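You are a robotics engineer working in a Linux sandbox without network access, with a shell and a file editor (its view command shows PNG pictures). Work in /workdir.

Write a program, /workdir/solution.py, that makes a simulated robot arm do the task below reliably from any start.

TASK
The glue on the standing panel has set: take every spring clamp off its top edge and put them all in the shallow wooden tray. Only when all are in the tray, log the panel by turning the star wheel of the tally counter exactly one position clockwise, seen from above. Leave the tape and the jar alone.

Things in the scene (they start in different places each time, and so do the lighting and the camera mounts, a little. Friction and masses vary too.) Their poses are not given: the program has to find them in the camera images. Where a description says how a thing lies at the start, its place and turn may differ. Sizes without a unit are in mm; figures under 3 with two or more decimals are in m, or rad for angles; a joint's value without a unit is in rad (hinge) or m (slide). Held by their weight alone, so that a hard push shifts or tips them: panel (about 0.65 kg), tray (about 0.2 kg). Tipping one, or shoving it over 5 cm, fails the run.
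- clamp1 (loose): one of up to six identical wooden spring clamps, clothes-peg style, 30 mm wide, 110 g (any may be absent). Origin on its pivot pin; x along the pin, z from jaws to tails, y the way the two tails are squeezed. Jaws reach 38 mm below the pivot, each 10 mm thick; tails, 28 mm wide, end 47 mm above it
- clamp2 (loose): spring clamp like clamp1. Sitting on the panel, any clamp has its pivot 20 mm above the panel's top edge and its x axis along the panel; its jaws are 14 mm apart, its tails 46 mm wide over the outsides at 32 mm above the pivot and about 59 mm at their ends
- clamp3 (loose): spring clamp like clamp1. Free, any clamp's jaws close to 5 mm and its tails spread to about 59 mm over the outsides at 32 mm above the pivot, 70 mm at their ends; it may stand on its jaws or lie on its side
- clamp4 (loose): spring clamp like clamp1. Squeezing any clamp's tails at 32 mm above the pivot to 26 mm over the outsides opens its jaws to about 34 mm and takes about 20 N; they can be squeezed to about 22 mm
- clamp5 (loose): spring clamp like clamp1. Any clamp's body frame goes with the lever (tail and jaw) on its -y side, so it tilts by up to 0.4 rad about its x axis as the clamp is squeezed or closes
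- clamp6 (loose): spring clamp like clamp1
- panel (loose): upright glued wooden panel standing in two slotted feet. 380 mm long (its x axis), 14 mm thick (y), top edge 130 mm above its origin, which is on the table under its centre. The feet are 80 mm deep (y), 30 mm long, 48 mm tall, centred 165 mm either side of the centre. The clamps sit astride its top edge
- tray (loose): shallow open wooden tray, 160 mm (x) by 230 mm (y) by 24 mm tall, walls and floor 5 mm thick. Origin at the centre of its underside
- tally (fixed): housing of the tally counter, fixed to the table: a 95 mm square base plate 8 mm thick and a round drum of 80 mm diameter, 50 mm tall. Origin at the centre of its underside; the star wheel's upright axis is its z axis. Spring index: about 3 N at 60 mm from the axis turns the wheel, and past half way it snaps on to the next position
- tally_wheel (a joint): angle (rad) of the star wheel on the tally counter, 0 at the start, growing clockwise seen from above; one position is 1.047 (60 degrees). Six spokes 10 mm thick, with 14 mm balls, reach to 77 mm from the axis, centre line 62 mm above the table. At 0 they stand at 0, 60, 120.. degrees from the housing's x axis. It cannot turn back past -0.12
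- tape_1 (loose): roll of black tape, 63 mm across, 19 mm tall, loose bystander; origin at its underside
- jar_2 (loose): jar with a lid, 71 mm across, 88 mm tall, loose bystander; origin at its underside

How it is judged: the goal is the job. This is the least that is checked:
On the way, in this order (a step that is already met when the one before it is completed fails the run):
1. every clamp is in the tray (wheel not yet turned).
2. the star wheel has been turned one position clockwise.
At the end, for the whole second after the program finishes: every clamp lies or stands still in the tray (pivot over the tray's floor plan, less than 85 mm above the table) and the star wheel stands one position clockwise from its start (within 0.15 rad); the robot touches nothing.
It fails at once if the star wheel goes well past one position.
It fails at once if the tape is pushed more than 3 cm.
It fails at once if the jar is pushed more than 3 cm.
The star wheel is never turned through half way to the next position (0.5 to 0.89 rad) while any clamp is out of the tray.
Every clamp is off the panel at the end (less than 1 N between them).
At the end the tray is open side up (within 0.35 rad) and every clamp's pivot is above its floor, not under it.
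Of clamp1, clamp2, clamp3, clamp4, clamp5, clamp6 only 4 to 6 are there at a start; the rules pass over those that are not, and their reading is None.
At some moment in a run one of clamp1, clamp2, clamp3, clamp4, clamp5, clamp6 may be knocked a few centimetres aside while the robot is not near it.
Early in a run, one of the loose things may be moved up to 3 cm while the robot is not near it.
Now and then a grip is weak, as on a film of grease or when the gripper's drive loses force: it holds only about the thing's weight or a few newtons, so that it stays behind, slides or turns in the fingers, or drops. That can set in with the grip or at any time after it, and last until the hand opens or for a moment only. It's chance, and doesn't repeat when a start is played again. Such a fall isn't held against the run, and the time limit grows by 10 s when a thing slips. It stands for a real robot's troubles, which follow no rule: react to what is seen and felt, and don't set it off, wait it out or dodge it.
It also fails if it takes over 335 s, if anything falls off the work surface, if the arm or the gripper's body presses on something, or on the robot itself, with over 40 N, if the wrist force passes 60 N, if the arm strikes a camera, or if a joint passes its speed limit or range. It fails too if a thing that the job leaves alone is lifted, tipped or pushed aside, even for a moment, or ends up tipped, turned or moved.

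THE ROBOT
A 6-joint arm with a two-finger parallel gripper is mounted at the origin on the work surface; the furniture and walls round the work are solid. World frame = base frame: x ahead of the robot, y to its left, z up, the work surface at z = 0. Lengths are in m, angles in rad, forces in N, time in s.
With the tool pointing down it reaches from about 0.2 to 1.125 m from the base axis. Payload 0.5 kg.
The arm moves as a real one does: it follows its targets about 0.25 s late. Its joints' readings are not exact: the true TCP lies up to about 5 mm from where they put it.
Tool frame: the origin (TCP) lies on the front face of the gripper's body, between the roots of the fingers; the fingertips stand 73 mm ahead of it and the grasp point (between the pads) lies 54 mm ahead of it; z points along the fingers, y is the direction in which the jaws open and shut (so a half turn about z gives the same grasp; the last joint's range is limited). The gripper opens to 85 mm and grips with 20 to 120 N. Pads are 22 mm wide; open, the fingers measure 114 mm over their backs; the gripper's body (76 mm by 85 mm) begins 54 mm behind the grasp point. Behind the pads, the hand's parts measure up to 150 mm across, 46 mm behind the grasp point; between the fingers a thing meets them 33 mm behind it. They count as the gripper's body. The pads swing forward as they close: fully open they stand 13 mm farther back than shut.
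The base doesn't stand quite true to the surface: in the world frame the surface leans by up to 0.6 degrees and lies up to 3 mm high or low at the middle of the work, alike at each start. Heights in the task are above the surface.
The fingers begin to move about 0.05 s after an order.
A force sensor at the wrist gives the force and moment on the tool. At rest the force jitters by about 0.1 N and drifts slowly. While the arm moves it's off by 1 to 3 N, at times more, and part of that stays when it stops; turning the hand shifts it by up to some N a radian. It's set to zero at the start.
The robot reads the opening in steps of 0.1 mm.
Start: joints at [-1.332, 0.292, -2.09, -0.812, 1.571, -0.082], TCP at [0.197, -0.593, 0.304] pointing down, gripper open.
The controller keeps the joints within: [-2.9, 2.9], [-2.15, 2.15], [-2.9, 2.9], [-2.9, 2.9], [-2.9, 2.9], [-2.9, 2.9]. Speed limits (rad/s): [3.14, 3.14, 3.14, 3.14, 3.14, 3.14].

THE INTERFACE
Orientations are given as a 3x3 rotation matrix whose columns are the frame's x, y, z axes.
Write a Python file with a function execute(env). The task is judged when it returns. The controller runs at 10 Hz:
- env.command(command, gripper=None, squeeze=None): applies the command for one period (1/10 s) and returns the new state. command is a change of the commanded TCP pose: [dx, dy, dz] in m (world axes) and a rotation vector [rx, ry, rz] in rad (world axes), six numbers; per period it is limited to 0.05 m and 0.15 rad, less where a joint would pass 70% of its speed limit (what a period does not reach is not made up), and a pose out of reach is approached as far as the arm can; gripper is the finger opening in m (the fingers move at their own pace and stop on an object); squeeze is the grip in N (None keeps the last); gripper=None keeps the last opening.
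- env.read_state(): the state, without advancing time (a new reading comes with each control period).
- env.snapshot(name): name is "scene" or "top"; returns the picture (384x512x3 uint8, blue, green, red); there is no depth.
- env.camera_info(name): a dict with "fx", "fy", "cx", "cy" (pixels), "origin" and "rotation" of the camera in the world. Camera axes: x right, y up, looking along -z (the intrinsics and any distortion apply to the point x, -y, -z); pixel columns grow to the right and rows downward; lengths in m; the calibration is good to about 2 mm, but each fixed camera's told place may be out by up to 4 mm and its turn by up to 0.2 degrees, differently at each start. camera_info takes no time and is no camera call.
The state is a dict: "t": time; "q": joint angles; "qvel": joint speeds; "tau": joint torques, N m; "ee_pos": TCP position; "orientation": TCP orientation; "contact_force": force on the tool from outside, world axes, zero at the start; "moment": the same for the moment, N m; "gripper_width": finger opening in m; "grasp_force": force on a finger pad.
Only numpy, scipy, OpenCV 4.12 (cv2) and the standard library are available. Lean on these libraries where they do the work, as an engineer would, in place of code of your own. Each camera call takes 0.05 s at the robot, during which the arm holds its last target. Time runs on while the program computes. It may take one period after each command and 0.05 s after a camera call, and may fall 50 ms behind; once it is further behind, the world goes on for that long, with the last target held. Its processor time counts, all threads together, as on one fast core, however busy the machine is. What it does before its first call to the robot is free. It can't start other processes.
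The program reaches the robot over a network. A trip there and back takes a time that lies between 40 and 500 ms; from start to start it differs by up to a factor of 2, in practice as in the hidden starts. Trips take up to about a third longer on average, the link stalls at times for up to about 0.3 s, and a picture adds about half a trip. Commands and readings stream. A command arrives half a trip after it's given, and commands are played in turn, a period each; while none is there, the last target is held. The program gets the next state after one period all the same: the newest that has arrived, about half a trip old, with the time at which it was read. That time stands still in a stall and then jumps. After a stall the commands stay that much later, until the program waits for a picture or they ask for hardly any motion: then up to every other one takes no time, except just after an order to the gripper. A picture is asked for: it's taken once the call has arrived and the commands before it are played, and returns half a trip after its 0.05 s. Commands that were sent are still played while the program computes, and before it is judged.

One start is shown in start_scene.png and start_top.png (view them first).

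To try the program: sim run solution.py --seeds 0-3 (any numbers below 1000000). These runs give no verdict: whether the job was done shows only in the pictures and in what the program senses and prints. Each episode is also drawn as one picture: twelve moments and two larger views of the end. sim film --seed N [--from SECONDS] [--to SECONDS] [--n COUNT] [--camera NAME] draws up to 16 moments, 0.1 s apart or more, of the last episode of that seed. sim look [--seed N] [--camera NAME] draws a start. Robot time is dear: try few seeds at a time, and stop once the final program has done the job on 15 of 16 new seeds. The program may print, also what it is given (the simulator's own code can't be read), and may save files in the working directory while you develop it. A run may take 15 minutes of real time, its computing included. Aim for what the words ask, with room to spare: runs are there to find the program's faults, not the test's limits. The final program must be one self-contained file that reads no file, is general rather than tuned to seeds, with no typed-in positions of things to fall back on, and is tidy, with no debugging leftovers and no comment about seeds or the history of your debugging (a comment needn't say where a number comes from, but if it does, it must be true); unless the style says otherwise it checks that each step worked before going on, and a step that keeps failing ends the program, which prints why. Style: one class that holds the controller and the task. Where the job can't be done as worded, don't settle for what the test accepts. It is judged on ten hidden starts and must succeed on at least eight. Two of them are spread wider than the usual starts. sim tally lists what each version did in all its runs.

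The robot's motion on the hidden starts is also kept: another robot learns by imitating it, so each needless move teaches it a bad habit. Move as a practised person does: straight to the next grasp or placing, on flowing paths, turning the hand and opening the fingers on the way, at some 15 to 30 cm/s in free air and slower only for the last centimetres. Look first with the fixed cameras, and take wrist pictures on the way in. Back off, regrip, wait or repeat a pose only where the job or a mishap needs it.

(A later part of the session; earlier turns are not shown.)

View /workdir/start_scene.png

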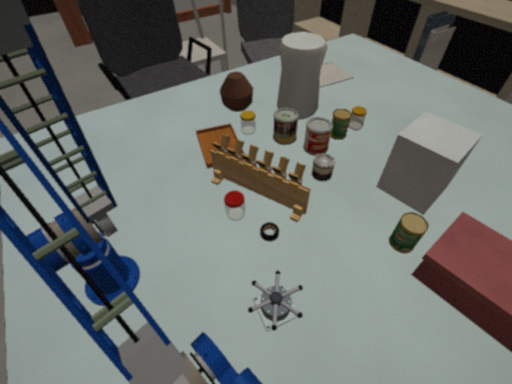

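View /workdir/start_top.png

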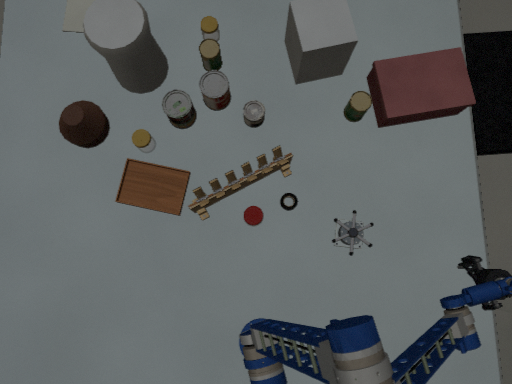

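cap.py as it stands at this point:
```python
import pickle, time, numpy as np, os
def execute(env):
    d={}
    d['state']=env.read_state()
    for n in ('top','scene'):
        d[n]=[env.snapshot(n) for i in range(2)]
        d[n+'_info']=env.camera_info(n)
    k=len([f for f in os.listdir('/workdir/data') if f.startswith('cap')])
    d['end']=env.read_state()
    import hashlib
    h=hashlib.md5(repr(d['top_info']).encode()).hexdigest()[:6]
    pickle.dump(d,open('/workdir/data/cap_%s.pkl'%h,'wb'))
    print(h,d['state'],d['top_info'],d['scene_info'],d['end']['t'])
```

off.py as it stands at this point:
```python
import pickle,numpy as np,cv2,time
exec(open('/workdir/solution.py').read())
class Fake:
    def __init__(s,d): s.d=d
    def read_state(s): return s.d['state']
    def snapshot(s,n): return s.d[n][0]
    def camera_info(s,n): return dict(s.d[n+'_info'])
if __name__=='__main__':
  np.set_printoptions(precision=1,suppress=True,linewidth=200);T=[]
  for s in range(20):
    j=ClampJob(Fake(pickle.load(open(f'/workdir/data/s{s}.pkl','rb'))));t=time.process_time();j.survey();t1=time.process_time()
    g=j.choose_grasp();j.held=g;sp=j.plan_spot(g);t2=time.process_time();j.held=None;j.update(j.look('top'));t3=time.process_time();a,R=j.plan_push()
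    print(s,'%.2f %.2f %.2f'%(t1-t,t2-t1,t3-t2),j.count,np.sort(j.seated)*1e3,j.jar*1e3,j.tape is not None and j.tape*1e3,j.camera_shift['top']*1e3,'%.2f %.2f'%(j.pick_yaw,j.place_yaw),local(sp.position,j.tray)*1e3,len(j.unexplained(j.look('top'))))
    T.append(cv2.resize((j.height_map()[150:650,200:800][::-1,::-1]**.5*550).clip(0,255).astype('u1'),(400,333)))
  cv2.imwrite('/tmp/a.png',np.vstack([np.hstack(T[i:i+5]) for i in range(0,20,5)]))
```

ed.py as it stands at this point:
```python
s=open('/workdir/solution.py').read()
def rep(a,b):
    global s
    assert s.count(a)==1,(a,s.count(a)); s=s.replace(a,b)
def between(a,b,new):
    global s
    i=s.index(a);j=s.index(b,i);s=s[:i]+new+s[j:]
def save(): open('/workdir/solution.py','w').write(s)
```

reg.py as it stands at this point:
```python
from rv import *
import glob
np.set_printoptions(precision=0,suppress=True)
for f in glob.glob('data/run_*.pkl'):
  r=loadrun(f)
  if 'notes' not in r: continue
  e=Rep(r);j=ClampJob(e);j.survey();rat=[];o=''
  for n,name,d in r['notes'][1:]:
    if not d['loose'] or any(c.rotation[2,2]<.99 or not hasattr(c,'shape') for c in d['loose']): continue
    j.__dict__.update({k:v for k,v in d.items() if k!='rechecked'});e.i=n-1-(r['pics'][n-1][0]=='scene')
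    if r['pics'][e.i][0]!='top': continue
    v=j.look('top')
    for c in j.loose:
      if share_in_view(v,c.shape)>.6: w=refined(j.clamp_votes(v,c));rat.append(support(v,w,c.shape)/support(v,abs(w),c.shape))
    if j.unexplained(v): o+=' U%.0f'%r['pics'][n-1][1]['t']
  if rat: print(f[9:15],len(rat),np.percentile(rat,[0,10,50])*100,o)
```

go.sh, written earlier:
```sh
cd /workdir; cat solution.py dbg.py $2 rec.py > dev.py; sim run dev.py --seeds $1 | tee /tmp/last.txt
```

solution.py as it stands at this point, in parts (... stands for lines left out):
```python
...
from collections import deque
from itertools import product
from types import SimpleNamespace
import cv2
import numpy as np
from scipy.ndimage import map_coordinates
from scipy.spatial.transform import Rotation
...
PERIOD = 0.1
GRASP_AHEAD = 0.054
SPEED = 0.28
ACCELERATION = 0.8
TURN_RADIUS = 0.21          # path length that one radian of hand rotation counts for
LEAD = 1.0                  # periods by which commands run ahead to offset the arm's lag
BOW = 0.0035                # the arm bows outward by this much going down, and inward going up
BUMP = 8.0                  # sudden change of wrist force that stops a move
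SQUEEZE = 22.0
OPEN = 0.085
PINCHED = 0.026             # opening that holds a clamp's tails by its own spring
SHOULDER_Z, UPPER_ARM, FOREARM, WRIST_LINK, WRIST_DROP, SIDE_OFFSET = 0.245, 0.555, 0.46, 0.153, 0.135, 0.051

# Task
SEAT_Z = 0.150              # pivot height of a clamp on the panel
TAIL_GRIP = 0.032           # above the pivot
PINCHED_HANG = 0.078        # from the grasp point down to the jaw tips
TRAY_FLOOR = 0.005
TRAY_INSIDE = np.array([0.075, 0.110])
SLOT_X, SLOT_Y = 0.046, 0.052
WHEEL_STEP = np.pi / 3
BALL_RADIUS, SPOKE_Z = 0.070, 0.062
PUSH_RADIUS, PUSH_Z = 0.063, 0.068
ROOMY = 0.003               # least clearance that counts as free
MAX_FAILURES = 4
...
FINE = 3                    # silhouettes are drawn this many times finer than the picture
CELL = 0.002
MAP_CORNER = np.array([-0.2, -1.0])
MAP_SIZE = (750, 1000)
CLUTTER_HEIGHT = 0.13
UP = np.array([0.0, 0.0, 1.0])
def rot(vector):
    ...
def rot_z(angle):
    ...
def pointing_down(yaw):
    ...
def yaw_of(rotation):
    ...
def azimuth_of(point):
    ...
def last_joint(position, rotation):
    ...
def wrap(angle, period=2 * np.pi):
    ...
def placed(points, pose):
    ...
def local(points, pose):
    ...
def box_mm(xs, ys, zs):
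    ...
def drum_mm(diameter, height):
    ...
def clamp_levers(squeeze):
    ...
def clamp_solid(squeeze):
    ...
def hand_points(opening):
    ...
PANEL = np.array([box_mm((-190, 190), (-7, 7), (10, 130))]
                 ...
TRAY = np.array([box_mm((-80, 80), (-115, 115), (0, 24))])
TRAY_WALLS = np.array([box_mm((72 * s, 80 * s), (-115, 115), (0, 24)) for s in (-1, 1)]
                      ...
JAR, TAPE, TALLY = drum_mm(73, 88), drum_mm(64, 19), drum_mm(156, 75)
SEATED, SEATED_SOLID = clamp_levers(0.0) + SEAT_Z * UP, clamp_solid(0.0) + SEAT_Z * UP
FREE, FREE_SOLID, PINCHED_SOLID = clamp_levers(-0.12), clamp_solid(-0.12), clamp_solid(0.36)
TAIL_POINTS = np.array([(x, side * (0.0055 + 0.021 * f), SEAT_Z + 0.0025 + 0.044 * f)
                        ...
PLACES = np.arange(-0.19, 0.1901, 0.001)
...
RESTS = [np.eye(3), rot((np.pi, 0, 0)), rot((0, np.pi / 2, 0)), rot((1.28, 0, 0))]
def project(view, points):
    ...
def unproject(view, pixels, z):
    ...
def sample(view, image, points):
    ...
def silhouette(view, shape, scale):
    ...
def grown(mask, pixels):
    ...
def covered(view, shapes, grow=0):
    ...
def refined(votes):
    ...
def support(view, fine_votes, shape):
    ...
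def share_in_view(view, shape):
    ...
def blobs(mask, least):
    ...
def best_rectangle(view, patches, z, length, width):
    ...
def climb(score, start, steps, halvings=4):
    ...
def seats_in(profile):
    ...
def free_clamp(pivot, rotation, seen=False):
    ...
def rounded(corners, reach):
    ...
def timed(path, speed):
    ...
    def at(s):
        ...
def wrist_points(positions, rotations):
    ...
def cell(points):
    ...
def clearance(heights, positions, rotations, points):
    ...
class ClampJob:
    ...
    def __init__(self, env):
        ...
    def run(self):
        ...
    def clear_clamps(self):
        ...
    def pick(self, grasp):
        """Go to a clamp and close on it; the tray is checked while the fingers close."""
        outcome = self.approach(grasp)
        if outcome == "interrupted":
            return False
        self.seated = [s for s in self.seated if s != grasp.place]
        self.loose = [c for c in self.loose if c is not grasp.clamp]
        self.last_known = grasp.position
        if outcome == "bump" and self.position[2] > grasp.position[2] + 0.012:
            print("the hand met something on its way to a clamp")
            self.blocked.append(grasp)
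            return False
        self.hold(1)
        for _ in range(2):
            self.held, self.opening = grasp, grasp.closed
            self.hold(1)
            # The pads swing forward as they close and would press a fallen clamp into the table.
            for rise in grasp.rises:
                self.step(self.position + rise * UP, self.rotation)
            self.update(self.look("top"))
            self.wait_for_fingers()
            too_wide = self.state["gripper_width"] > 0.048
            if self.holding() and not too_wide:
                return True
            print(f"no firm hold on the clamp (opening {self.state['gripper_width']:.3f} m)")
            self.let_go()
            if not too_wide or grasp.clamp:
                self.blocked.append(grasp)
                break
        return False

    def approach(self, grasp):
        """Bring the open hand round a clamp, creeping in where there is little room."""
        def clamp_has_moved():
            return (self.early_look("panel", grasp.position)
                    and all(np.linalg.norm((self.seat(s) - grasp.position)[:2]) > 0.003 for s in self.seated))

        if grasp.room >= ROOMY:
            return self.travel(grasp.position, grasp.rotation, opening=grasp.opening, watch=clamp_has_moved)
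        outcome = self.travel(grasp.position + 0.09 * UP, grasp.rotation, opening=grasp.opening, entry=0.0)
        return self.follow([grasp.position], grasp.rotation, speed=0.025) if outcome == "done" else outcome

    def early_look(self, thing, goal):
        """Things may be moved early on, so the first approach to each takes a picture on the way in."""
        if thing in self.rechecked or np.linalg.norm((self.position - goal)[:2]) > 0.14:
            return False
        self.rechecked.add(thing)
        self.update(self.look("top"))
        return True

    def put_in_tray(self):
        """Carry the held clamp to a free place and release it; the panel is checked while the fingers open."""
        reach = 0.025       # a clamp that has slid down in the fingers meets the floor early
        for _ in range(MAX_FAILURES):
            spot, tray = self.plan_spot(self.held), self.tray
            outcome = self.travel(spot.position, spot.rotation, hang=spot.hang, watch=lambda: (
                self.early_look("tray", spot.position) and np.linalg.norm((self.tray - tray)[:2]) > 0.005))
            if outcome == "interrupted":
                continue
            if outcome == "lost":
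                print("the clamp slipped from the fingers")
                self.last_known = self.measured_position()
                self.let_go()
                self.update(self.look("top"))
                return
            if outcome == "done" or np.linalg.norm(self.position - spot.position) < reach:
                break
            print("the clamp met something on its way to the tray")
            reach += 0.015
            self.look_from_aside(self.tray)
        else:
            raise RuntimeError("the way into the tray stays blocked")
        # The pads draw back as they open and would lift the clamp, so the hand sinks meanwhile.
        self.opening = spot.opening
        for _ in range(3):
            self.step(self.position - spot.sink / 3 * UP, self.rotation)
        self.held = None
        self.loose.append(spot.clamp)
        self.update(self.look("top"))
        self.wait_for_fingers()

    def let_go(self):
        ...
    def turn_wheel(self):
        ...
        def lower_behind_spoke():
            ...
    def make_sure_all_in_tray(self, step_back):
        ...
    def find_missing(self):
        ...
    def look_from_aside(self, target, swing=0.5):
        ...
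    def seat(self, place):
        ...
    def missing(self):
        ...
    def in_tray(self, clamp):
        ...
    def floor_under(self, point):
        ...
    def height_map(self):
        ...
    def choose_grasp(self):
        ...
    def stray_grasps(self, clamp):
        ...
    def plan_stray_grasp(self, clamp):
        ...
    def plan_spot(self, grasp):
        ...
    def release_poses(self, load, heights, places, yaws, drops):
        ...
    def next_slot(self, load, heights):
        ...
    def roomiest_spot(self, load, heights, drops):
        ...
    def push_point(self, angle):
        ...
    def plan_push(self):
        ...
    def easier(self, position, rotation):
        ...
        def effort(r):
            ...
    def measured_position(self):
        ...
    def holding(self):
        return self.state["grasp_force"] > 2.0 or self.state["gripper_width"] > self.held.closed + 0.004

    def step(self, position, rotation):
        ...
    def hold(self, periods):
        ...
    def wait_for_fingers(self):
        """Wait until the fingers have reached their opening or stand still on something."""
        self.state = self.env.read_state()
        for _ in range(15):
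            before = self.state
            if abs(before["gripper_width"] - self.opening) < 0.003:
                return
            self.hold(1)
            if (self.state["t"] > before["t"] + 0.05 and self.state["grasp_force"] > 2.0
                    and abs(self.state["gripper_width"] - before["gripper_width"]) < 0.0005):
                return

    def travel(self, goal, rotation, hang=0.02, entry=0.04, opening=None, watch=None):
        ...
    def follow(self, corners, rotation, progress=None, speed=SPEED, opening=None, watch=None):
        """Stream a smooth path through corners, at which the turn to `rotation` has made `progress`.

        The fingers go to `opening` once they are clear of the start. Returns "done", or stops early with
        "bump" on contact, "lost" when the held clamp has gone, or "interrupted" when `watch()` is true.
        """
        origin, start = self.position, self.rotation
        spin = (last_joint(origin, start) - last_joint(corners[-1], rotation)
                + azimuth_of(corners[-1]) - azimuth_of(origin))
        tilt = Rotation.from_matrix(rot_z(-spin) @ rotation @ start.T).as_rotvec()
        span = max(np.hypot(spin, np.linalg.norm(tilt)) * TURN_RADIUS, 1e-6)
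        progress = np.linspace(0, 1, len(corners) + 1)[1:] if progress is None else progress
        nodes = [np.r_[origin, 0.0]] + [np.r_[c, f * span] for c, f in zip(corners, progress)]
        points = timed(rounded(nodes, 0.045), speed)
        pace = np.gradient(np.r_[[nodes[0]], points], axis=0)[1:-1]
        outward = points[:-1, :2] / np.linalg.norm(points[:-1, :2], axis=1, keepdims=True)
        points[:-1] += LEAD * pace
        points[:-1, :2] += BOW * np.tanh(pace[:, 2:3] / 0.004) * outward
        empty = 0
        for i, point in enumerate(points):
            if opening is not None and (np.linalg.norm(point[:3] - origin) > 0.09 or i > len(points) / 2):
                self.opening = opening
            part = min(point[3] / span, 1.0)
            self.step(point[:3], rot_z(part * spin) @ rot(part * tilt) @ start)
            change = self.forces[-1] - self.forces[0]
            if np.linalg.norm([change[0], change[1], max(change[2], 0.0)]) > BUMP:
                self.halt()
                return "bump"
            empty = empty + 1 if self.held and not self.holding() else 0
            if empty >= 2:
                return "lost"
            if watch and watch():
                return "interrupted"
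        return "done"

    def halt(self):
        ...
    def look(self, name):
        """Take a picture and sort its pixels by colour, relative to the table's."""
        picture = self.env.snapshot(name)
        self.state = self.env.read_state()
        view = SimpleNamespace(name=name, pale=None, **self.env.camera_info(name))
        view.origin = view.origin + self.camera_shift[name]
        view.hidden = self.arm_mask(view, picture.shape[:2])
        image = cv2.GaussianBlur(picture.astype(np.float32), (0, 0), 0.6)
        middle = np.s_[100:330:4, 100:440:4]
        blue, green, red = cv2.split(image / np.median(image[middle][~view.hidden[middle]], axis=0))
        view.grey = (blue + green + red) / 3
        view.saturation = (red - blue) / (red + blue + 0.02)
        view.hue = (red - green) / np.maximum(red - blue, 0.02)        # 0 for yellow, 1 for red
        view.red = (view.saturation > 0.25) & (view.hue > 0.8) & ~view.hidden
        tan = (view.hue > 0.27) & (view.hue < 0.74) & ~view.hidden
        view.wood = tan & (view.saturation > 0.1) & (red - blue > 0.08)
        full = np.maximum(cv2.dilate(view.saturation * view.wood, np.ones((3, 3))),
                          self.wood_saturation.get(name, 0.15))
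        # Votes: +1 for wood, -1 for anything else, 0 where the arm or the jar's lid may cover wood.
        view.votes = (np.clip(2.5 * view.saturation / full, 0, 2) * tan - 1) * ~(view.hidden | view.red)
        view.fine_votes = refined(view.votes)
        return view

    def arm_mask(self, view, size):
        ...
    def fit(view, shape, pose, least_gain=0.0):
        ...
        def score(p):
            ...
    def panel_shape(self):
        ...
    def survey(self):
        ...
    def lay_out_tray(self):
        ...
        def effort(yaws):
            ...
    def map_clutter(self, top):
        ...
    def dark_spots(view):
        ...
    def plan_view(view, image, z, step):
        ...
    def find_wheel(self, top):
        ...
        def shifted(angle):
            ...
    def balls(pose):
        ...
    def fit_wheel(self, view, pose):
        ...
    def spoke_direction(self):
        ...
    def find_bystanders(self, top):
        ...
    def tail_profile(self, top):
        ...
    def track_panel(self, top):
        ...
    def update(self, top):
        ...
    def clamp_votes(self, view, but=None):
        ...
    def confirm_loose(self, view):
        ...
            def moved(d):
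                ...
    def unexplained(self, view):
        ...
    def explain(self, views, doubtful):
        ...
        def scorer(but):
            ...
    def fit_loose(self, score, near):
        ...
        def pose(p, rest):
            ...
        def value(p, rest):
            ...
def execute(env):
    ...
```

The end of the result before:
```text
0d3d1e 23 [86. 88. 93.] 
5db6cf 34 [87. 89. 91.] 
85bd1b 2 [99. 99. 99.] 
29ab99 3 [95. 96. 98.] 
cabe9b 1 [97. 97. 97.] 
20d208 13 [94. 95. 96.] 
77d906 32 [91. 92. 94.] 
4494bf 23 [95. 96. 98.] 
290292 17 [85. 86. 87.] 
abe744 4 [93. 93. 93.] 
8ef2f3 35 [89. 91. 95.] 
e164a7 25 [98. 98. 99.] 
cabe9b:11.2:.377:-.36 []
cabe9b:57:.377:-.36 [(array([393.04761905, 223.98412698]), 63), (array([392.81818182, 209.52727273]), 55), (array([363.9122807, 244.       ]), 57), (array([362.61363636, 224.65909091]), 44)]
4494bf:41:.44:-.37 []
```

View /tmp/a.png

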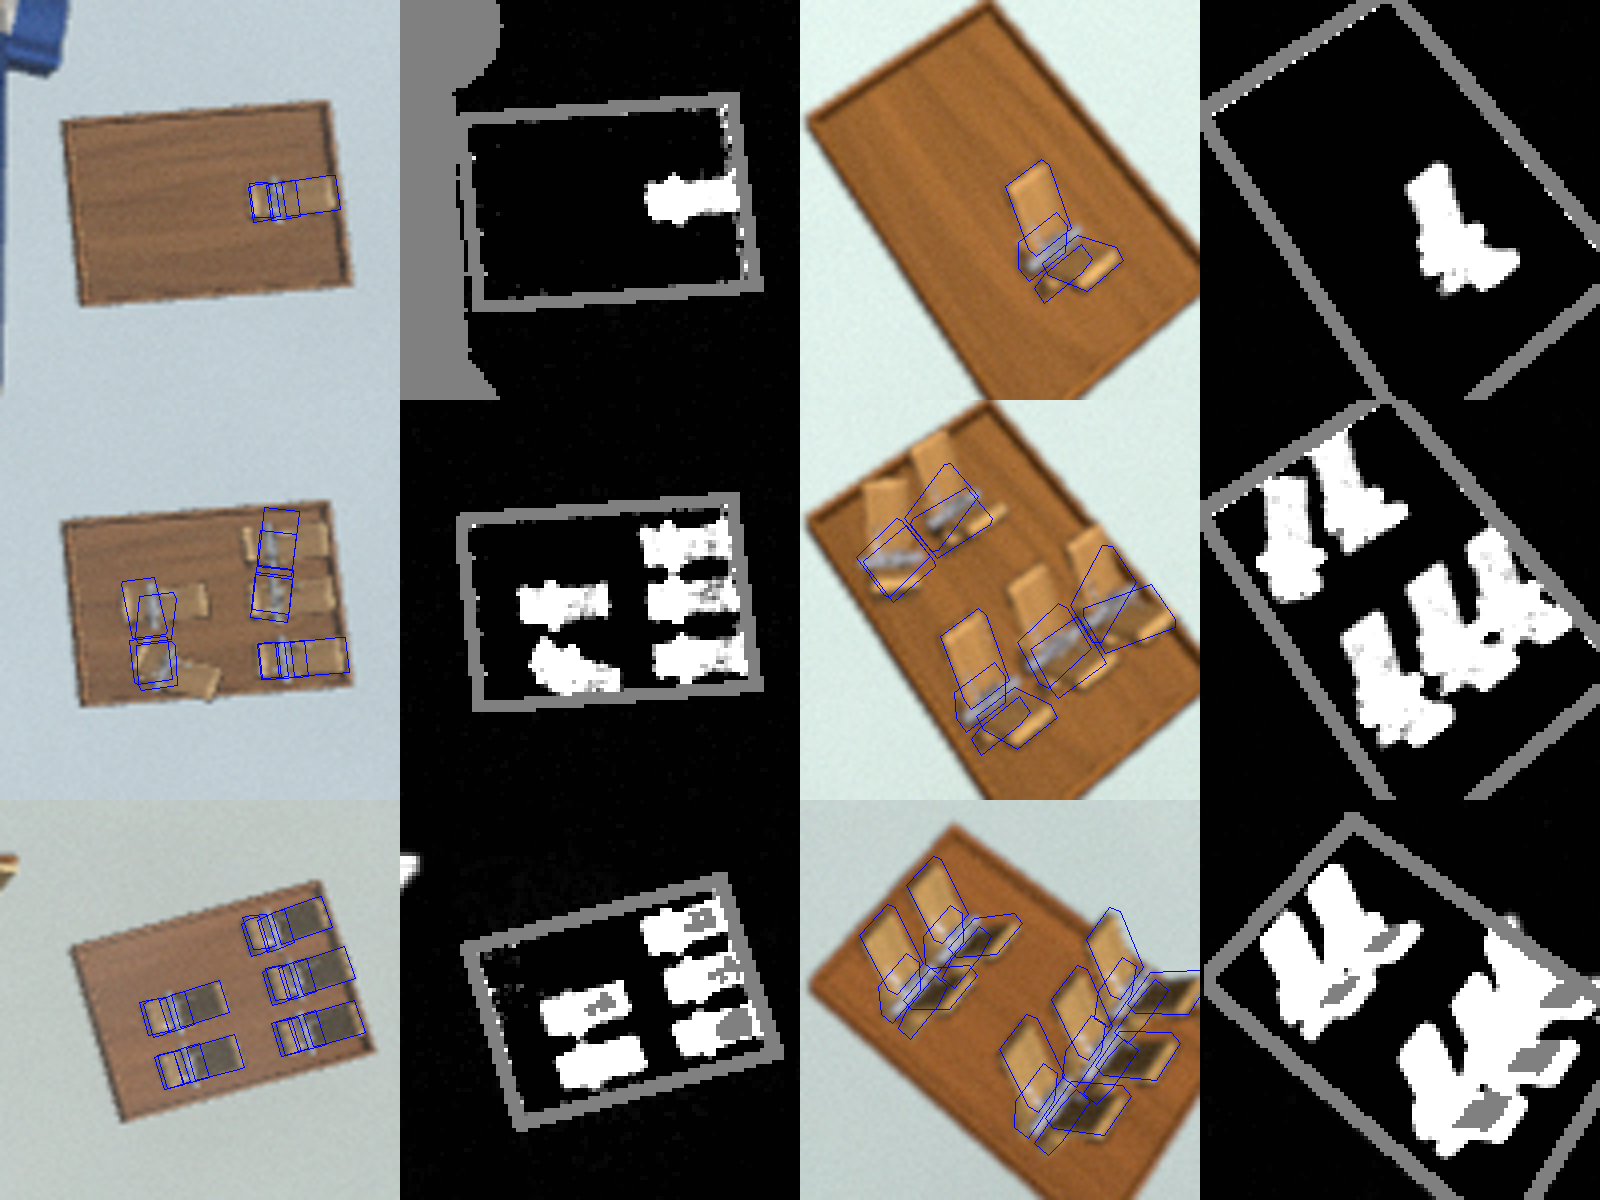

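```bash
cd /workdir; sim run cap.py --seeds 100-139 | grep -E "^seed|^    [0-9a-f]{6} " | cut -c1-22 | paste - - > /tmp/map
python3 - <<'E'
import re,os
for l in open('/tmp/map'):
    r=re.match(r'seed (\d+).*\t\s+(\w{6})',l); os.rename(f'data/cap_{r[2]}.pkl',f'data/s{r[1]}.pkl')
from off import *
np.set_printoptions(precision=0,suppress=True,linewidth=200);T=[];k=(1e3,1e3,57.3)
for s in range(100,140):
  d=pickle.load(open(f'/workdir/data/s{s}.pkl','rb'));j=ClampJob(Fake(d))
  try: j.survey()
  except RuntimeError as e: print(s,e);continue
  v=j.look('top');n=j.count;pr=j.tail_profile(v);j.update(v)
  print(s,n,j.missing(),j.panel*k,j.tray*k,j.wheel*k,j.jar is not None,j.tape is not None,'sat %.2f minpeak %.2f'%(j.wood_saturation['top'],min(np.interp(j.seated,PLACES,pr))),j.camera_shift['top'][:2]*1e3)
  im=np.clip(d['top'][0]*1.6,0,255).astype('u1')
  for p in [j.seat(x)+(0,0,.04) for x in j.seated]+list(j.balls(j.wheel))+list(placed(TRAY[0],j.tray)[1::2]): cv2.circle(im,tuple(project(v,p).round().astype(int).tolist()),1,(255,0,0),-1)
  T.append(im[100:300,100:420])
while len(T)%6:T.append(T[0]*0)
cv2.imwrite('/tmp/a.png',np.vstack([np.hstack(T[i:i+6]) for i in range(0,len(T),6)]))
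E
cat > weak.py <<'E'

def _install(self):
    e=self.env;c0=e.command;e.n=-1;e.k=0;e.prev=.085
    def cmd(c,gripper=None,squeeze=None):
        if gripper==PINCHED and e.prev!=PINCHED: e.n+=1;e.k=0
        e.prev=gripper;e.k+=1;g=gripper
        if gripper==PINCHED:
            if e.n==0: g=.062
            if e.n==2 and e.k>14: g=.068
            if e.n==3 and 12<e.k<18: g=.069
            if e.n==4 and e.k>4: g=.063
        return c0(c,gripper=g,squeeze=squeeze)
    e.command=cmd
_sv=ClampJob.survey
ClampJob.survey=lambda s:(_sv(s),_install(s))[0]
E
bash go.sh 17 weak.py; cp /tmp/ends.png /tmp/b.png;  bash go.sh 22
```

View /tmp/a.png

```text
100 5 0 [680. -69.  80.] [ 372. -295.  192.] [524. 237.  43.] True True sat 0.12 minpeak 0.82 [3. 4.]
101 5 0 [554.  86.  87.] [386. 340. 176.] [ 485. -195.    6.] True True sat 0.25 minpeak 0.81 [-1.  2.]
102 5 0 [595.  84.  85.] [385. 215. 182.] [ 532. -356.   32.] True True sat 0.18 minpeak 0.83 [-2. -1.]
103 6 0 [556.  92.  96.] [ 403. -280.  185.] [380. 309.  43.] True True sat 0.26 minpeak 0.86 [-1. -5.]
104 4 0 [632. -31.  85.] [ 392. -275.  178.] [470. 255.  56.] True True sat 0.25 minpeak 0.83 [ 2. -1.]
105 4 0 [635. 110.  84.] [365. 309. 181.] [ 394. -316.   21.] True True sat 0.26 minpeak 0.85 [-1.  2.]
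106 5 0 [640.  -6.  79.] [ 586. -361.  171.] [552. 302.  -2.] True True sat 0.25 minpeak 0.89 [0. 2.]
107 4 0 [578. -29.  91.] [383. 197. 194.] [ 369. -354.   51.] True True sat 0.26 minpeak 0.83 [2. 0.]
108 6 0 [629. -80.  86.] [407. 222. 191.] [ 477. -263.   58.] True True sat 0.28 minpeak 0.85 [-0.  2.]
109 5 0 [657. -36.  90.] [ 532. -362.  180.] [546. 286.  46.] True True sat 0.27 minpeak 0.86 [0. 5.]
110 5 0 [679. 110.  97.] [ 483. -268.  186.] [440. 267.  42.] True True sat 0.27 minpeak 0.79 [4. 0.]
111 6 0 [569.  11. 112.] [ 386. -215.  194.] [411. 291.  28.] True True sat 0.27 minpeak 0.88 [0. 4.]
112 5 0 [636. -38.  80.] [ 538. -360.  173.] [447. 159.   2.] True True sat 0.27 minpeak 0.86 [-1. -3.]
113 4 0 [610.  -8.  98.] [382. 313. 171.] [ 366. -328.   34.] True True sat 0.19 minpeak 0.86 [-3.  1.]
114 5 0 [553. -12.  97.] [ 398. -294.  181.] [508. 294.  52.] True True sat 0.26 minpeak 0.86 [2. 6.]
115 5 0 [550. -87.  86.] [553. 364. 177.] [ 321. -346.   21.] True True sat 0.26 minpeak 0.85 [2. 0.]
116 5 0 [616.  68.  93.] [385. 361. 182.] [ 514. -286.   18.] True True sat 0.16 minpeak 0.85 [-1. -2.]
117 5 0 [569.  72.  80.] [419. 184. 177.] [ 434. -345.   51.] True True sat 0.26 minpeak 0.84 [-1. -2.]
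118 6 0 [582.  19.  73.] [357. 292. 192.] [ 462. -313.   31.] True True sat 0.25 minpeak 0.84 [-3. -2.]
119 6 0 [653.  44.  70.] [ 457. -365.  166.] [568. 310.  -1.] True True sat 0.25 minpeak 0.85 [-1. -3.]
120 5 0 [ 628. -148.  103.] [ 384. -230.  176.] [460. 348.  19.] True True sat 0.26 minpeak 0.85 [1. 2.]
121 4 0 [551. -98.  76.] [561. 267. 177.] [ 348. -282.   11.] True True sat 0.19 minpeak 0.88 [1. 4.]
122 4 0 [633. -31.  87.] [ 469. -152.  168.] [457. 221.  45.] True True sat 0.14 minpeak 0.88 [4. 1.]
123 5 0 [673. -56.  75.] [356. 272. 174.] [ 450. -258.   47.] True True sat 0.26 minpeak 0.80 [ 0. -1.]
124 6 0 [640. -70. 109.] [ 461. -116.  183.] [400. 170.  14.] True True sat 0.26 minpeak 0.84 [-2.  4.]
125 6 0 [573. 110.  69.] [426. 201. 190.] [ 500. -273.   16.] True True sat 0.19 minpeak 0.88 [ 1. -1.]
126 4 0 [606.  35. 112.] [ 434. -344.  192.] [378. 254.  -1.] True True sat 0.26 minpeak 0.80 [2. 4.]
127 5 0 [602.  -9.  97.] [ 420. -155.  189.] [376. 290.  10.] True True sat 0.20 minpeak 0.87 [-2. -2.]
128 5 0 [568.  84. 104.] [ 459. -209.  190.] [394. 156.  30.] True False sat 0.25 minpeak 0.83 [1. 1.]
129 4 0 [ 663. -100.   87.] [434. 165. 176.] [ 498. -146.   23.] True True sat 0.27 minpeak 0.81 [1. 0.]
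130 5 0 [552.  16. 109.] [ 438. -222.  180.] [399. 273.  36.] True True sat 0.24 minpeak 0.85 [-1. -2.]
131 5 0 [603.  43.  68.] [ 452. -297.  183.] [496. 242.  19.] True True sat 0.28 minpeak 0.83 [ 2. -1.]
132 6 0 [592. 121. 129.] [ 506. -197.  193.] [400. 148.  29.] True True sat 0.27 minpeak 0.86 [-2.  1.]
133 5 0 [615. -43.  95.] [489. 329. 191.] [ 390. -181.   34.] True True sat 0.20 minpeak 0.87 [1. 0.]
134 4 0 [544. -52.  85.] [ 342. -350.  184.] [442. 211.   1.] True True sat 0.23 minpeak 0.85 [-1.  2.]
135 4 0 [686. -29. 103.] [ 510. -166.  181.] [461. 303.   0.] True True sat 0.19 minpeak 0.87 [2. 2.]
136 4 0 [525. -38.  83.] [459. 356. 172.] [ 366. -251.   56.] True True sat 0.19 minpeak 0.84 [-2. -1.]
137 6 0 [568. -99.  64.] [ 331. -255.  176.] [507. 229.  26.] True True sat 0.26 minpeak 0.83 [-1. -2.]
138 5 0 [631.   8.  78.] [463. 262. 170.] [ 457. -209.   49.] True True sat 0.14 minpeak 0.85 [-1.  3.]
139 4 0 [541.  91.  87.] [391. 251. 172.] [ 397. -205.   36.] True True sat 0.19 minpeak 0.88 [-1.  2.]
seed 17: ran (55.06 s, 0.69 s of it while the program computed)
  peaks (forces smoothed over 0.04 s; joint_speed as a share of its limit): {'wrist_N': 14.42, 'joint_speed': 0.26}
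  printed:
    REC cabe9b
    0.3  panel [670.2 -30.9  64.3] tray [ 377.4 -358.   183.3] miss 0 seated [-137.  -84.  -30.   32.   83.]
    no firm hold on the clamp (opening 0.062 m)
    36.1  miss 1 seated [] *[4, 52, 45] *[49, 52, 45] *[-46, 53, 45]
      explain
    40.3  miss 0 seated [-20.] [4, 52, 45] [49, 52, 45] *[-46, 52, 45] [46, -52, 45]
    43.7  miss 0 seated [] *[3, 52, 45] *[49, 52, 45] *[-45, 52, 45] *[42, -55, 45]
    51.0  miss 0 seated [] *[3, 52, 45] *[49, 52, 45] *[-46, 53, 45] *[41, -56, 45] *[-13, -61, 45]
      wheel -0.02 misses [-4.  0. -4.  0. -5.  0.  0.  3.  5. 10.]
    53.7  miss 0 seated [] *[3, 52, 45] *[49, 52, 45] *[-46, 53, 45] *[42, -56, 45] *[-13, -61, 45]
    done: 5 clamps in the tray, wheel turned one position
seed 17 drawn, picture: /workdir/pics/film_89_17.png
1 run
seed 22: ran (45.87 s, 0.31 s of it while the program computed)
  peaks (forces smoothed over 0.04 s; joint_speed as a share of its limit): {'wrist_N': 4.27, 'joint_speed': 0.24}
  printed:
    REC e164a7
    0.3  panel [659.5 -36.8  92.6] tray [ 383.3 -306.7  189.7] miss 0 seated [-142.  -88.   27.   84.  141.]
    8.3  tray [ 400.8 -318.7  189.9] miss 0 seated [-87.  27.  84. 141.] [15, 37, 45]
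    41.8  miss 0 seated [] *[20, 41, 45] *[-46, 53, 45] *[44, -52, 45] *[-2, -52, 45] *[-46, -51, 45]
      wheel -0.02 misses [-4.  -4.  -4.  -5.  -2.  -4.5 -2.  -4.5 -3.  -5.5]
    44.5  miss 0 seated [] *[20, 41, 45] *[-46, 53, 45] *[44, -52, 45] *[-2, -52, 45] *[-46, -51, 45]
    done: 5 clamps in the tray, wheel turned one position
seed 22 drawn, picture: /workdir/pics/film_90_22.png
1 run
```

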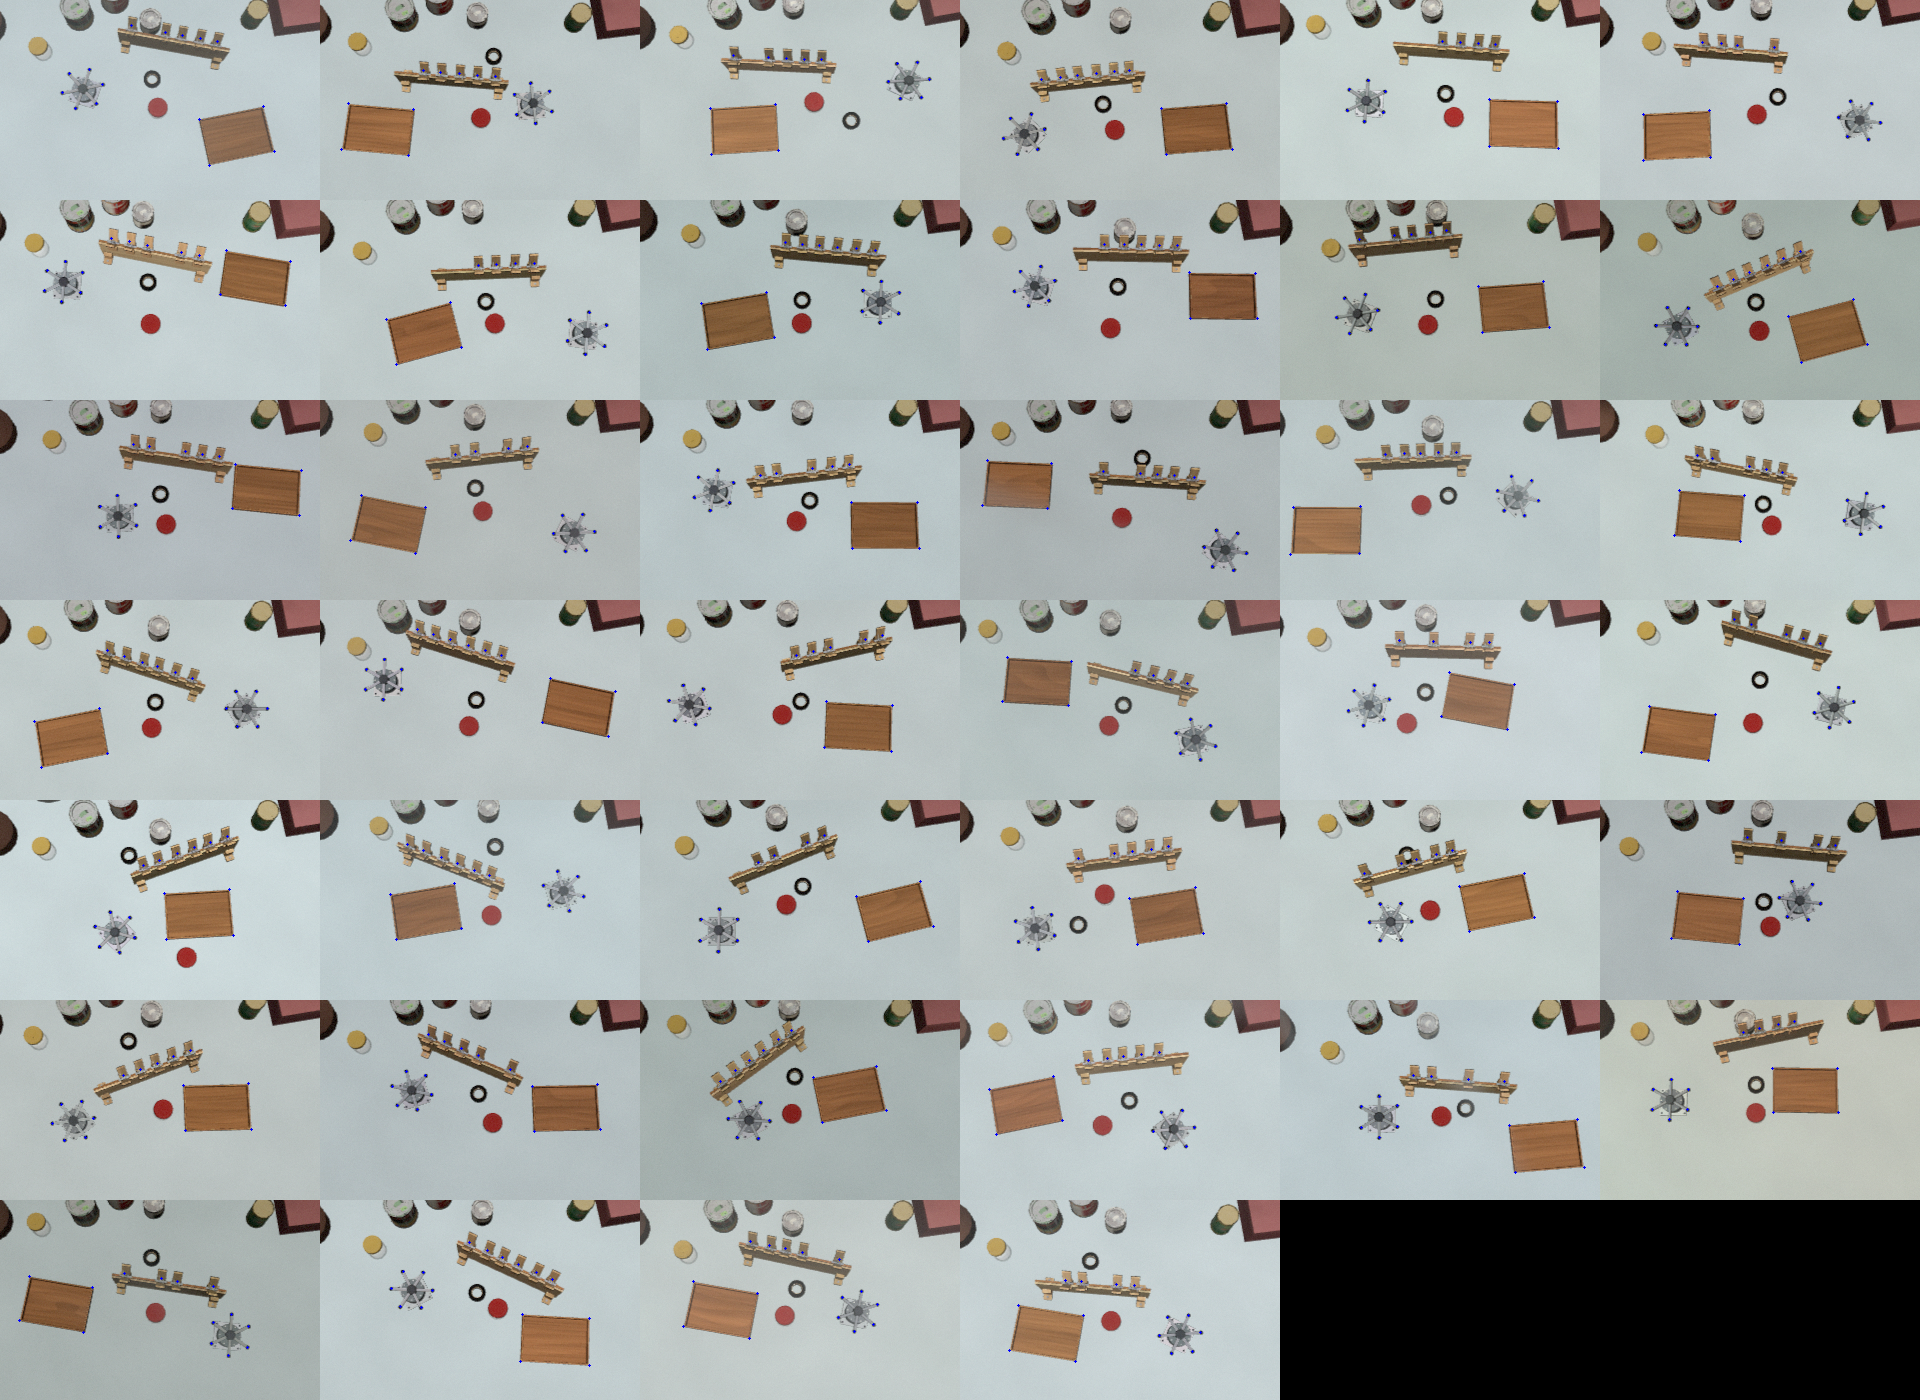

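```bash
cd /workdir; python3 - <<'E'
from ed import *
between("        view.red = (view.saturation","        # Votes:",'''        tan = (view.hue > 0.27) & (view.hue < 0.74) & ~view.hidden
        # Glare washes all colours out, so thresholds are shares of how saturated the woodwork looks.
        level = np.percentile(np.r_[view.saturation[middle][(tan & (view.saturation > 0.06))[middle]], 0.2], 75)
        view.red = (view.saturation > 0.6 * level) & (view.hue > 0.8) & ~view.hidden
        view.wood = tan & (view.saturation > 0.3 * level) & (red - blue > 0.2 * level)
        full = np.maximum(cv2.dilate(view.saturation * view.wood, np.ones((3, 3))),
                          self.wood_saturation.get(name, 0.45 * level))
''')
rep("""        return self.state["grasp_force"] > 2.0 or self.state["gripper_width"] > self.held.closed + 0.004""",
"""        return self.state["grasp_force"] > 0.2 and self.state["gripper_width"] > 0.005""")
rep("if empty >= 2:","if empty >= 3:")
rep("""self.state["grasp_force"] > 2.0
                    and abs""","""self.state["grasp_force"] > 0.2
                    and abs""")
between("    def early_look(","            if outcome == \"done\" or np.linalg.norm(self.position - spot",'''    def due_for_look(self, thing, goal):
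        """Things may be moved early on, so the first approach to each takes a picture on the way in."""
        due = thing not in self.rechecked and np.linalg.norm((self.position - goal)[:2]) < 0.14
        if due:
            self.rechecked.add(thing)
        return due

    def carry(self, spot):
        """Take the held clamp to a spot; stop if the tray has moved or the jaws shut on the panel again."""
        def trouble():
            rise = self.measured_position()[2] - self.held.position[2]
            near = np.linalg.norm((self.measured_position() - self.held.position)[:2]) < 0.02
            if self.state["gripper_width"] > SLACK and rise < 0.015 and near:
                return "lost"
            if self.due_for_look("tray", spot.position):
                view = self.look("top")
                if share_in_view(view, placed(TRAY, self.tray)) < 0.4:
                    view = self.look("scene")
                tray = self.fit(view, TRAY, self.tray, least_gain=40)
                if np.linalg.norm((tray - self.tray)[:2]) > 0.007:
                    self.tray = tray
                    return "moved"
            return None

        return self.travel(spot.position, spot.rotation, hang=spot.hang, watch=trouble)

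    def put_in_tray(self):
        """Carry the held clamp to a free place and release it; the panel is checked while the fingers open."""
        reach = 0.025       # a clamp that has slid down in the fingers meets the floor early
        for _ in range(MAX_FAILURES):
            spot = self.plan_spot(self.held)
            outcome = self.carry(spot)
            if outcome == "moved":
                continue
            if outcome == "lost":
                print("the clamp slipped from the fingers")
                self.last_known = self.measured_position()
                self.let_go()
                self.update(self.look("top"))
                return
''')
between("        def clamp_has_moved():","        if grasp.room >= ROOMY",'''        def trouble():
            if self.due_for_look("panel", grasp.position):
                self.update(self.look("top"))
                if all(np.linalg.norm((self.seat(s) - grasp.position)[:2]) > 0.004 for s in self.seated):
                    return "moved"
            return None

''')
rep("watch=clamp_has_moved","watch=trouble")
rep('''if outcome == "interrupted":\n            return False''','''if outcome == "moved":\n            return False''')
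rep('''or "interrupted" when `watch()` is true.''','''or whatever else than None `watch()` returns.''')
rep('''            if watch and watch():
                return "interrupted"
''','''            alarm = watch() if watch else None
            if alarm:
                return alarm
''')
rep('self.state["gripper_width"] > 0.048','self.state["gripper_width"] > SLACK')
rep("SHOULDER_Z, UPPER_ARM,","SLACK = 0.048               # with the fingers wider than this, a clamp's jaws are not open\nSHOULDER_Z, UPPER_ARM,")
save()
E
python3 - <<'E'
from off import *
bad=0
exec(open('v1.py').read(),O:={})
D=[]
for s in list(range(20))+list(range(100,140)):
  d=pickle.load(open(f'/workdir/data/s{s}.pkl','rb'));j=ClampJob(Fake(d));j.survey();o=O['ClampJob'](Fake(d));o.survey()
  v=j.look('top');j.update(v)
  if j.count!=o.count or j.missing() or j.jar is None or j.unexplained(v): print('diff',s)
  else: D.append([np.abs(j.panel-o.panel)[:2].max(),np.abs(j.tray-o.tray)[:2].max(),np.abs(np.sort(j.seated)-np.sort(o.seated)).max()])
print(np.max(D,0)*1e3)
# extra haze
for h in(40,80):
  ok=0
  for s in(100,116,122,138,20-3,2):
    d=pickle.load(open(f'/workdir/data/s{s}.pkl','rb'));j0=ClampJob(Fake(d));j0.survey()
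    d['top']=[((d['top'][0].astype('f4')+h)*125/(125+h)+np.random.randn(384,512,3)*.8).clip(0,255).astype('u1')];j=ClampJob(Fake(d))
    try: j.survey();ok+=j.count==j0.count and np.abs(j.panel-j0.panel)[:2].max()<.004
    except RuntimeError as e: print(s,e)
  print(h,ok)
E
python3 reg.py | head -20; bash go.sh 17 weak.py; bash go.sh 22
```

```text
[1.99139881 1.36851215 2.23496667]
40 6
80 6
0d3d1e 23 [86. 88. 93.] 
5db6cf 34 [87. 89. 91.] 
85bd1b 2 [99. 99. 99.] 
29ab99 3 [95. 96. 98.] 
cabe9b 26 [50. 86. 93.] 
20d208 13 [94. 95. 96.] 
77d906 32 [91. 92. 94.] 
4494bf 23 [95. 96. 98.] 
290292 17 [85. 86. 87.] 
abe744 4 [93. 93. 93.] 
8ef2f3 35 [89. 91. 95.] 
e164a7 25 [98. 98. 99.] 
seed 17: ran (52.32 s, 0.72 s of it while the program computed)
  peaks (forces smoothed over 0.04 s; joint_speed as a share of its limit): {'wrist_N': 4.21, 'joint_speed': 0.26}
  printed:
    REC cabe9b
    0.3  panel [670.3 -30.7  64.1] tray [ 377.1 -357.7  183.1] miss 0 seated [-137.  -85.  -30.   32.   83.]
    no firm hold on the clamp (opening 0.062 m)
    28.1 lost [687.7  -2.2 243.6]
    the clamp slipped from the fingers
    28.6  miss 1 seated [83.] *[4, 51, 45] *[49, 52, 45] *[-46, 53, 45]
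      explain
    30.6  miss 0 seated [32. 83.] *[4, 51, 45] *[49, 52, 45] *[-46, 53, 45]
      looked from aside
    33.0  miss 0 seated [83.] *[4, 51, 45] *[50, 52, 45] *[-46, 53, 45]
    48.2  miss 0 seated [] *[4, 50, 45] *[49, 52, 45] *[-46, 53, 45] *[55, -48, 45] *[-2, -54, 45]
      wheel -0.00 misses [-4.  1. -4.  1. -4.  0. -5.  1. -2.  3.]
    50.9  miss 0 seated [] *[4, 51, 45] *[49, 52, 45] *[-46, 54, 45] *[54, -48, 45] *[-3, -54, 45]
    done: 5 clamps in the tray, wheel turned one position
seed 17 drawn, picture: /workdir/pics/film_91_17.png
1 run
seed 22: ran (46.73 s, 0.3 s of it while the program computed)
  peaks (forces smoothed over 0.04 s; joint_speed as a share of its limit): {'wrist_N': 4.26, 'joint_speed': 0.2}
  printed:
    REC e164a7
    0.3  panel [659.9 -36.6  92.5] tray [ 383.3 -306.8  189.7] miss 0 seated [-142.  -88.   26.   84.  141.]
    6.6 moved [ 498.7 -284.5  229.5]
    8.5  tray [ 399.8 -317.8  190. ] miss 0 seated [-88.  26.  84. 141.] [0, 52, 45]
    42.7  miss 0 seated [] *[5, 55, 45] *[49, 53, 45] *[-46, 52, 45] *[44, -52, 45] *[-1, -51, 45]
      wheel -0.02 misses [-4. -4. -4. -4. -4. -4. -2. -4. -3. -5.]
    45.4  miss 0 seated [] *[6, 55, 45] *[49, 52, 45] *[-46, 52, 45] *[44, -52, 45] *[-1, -52, 45]
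    done: 5 clamps in the tray, wheel turned one position
seed 22 drawn, picture: /workdir/pics/film_92_22.png
1 run
```

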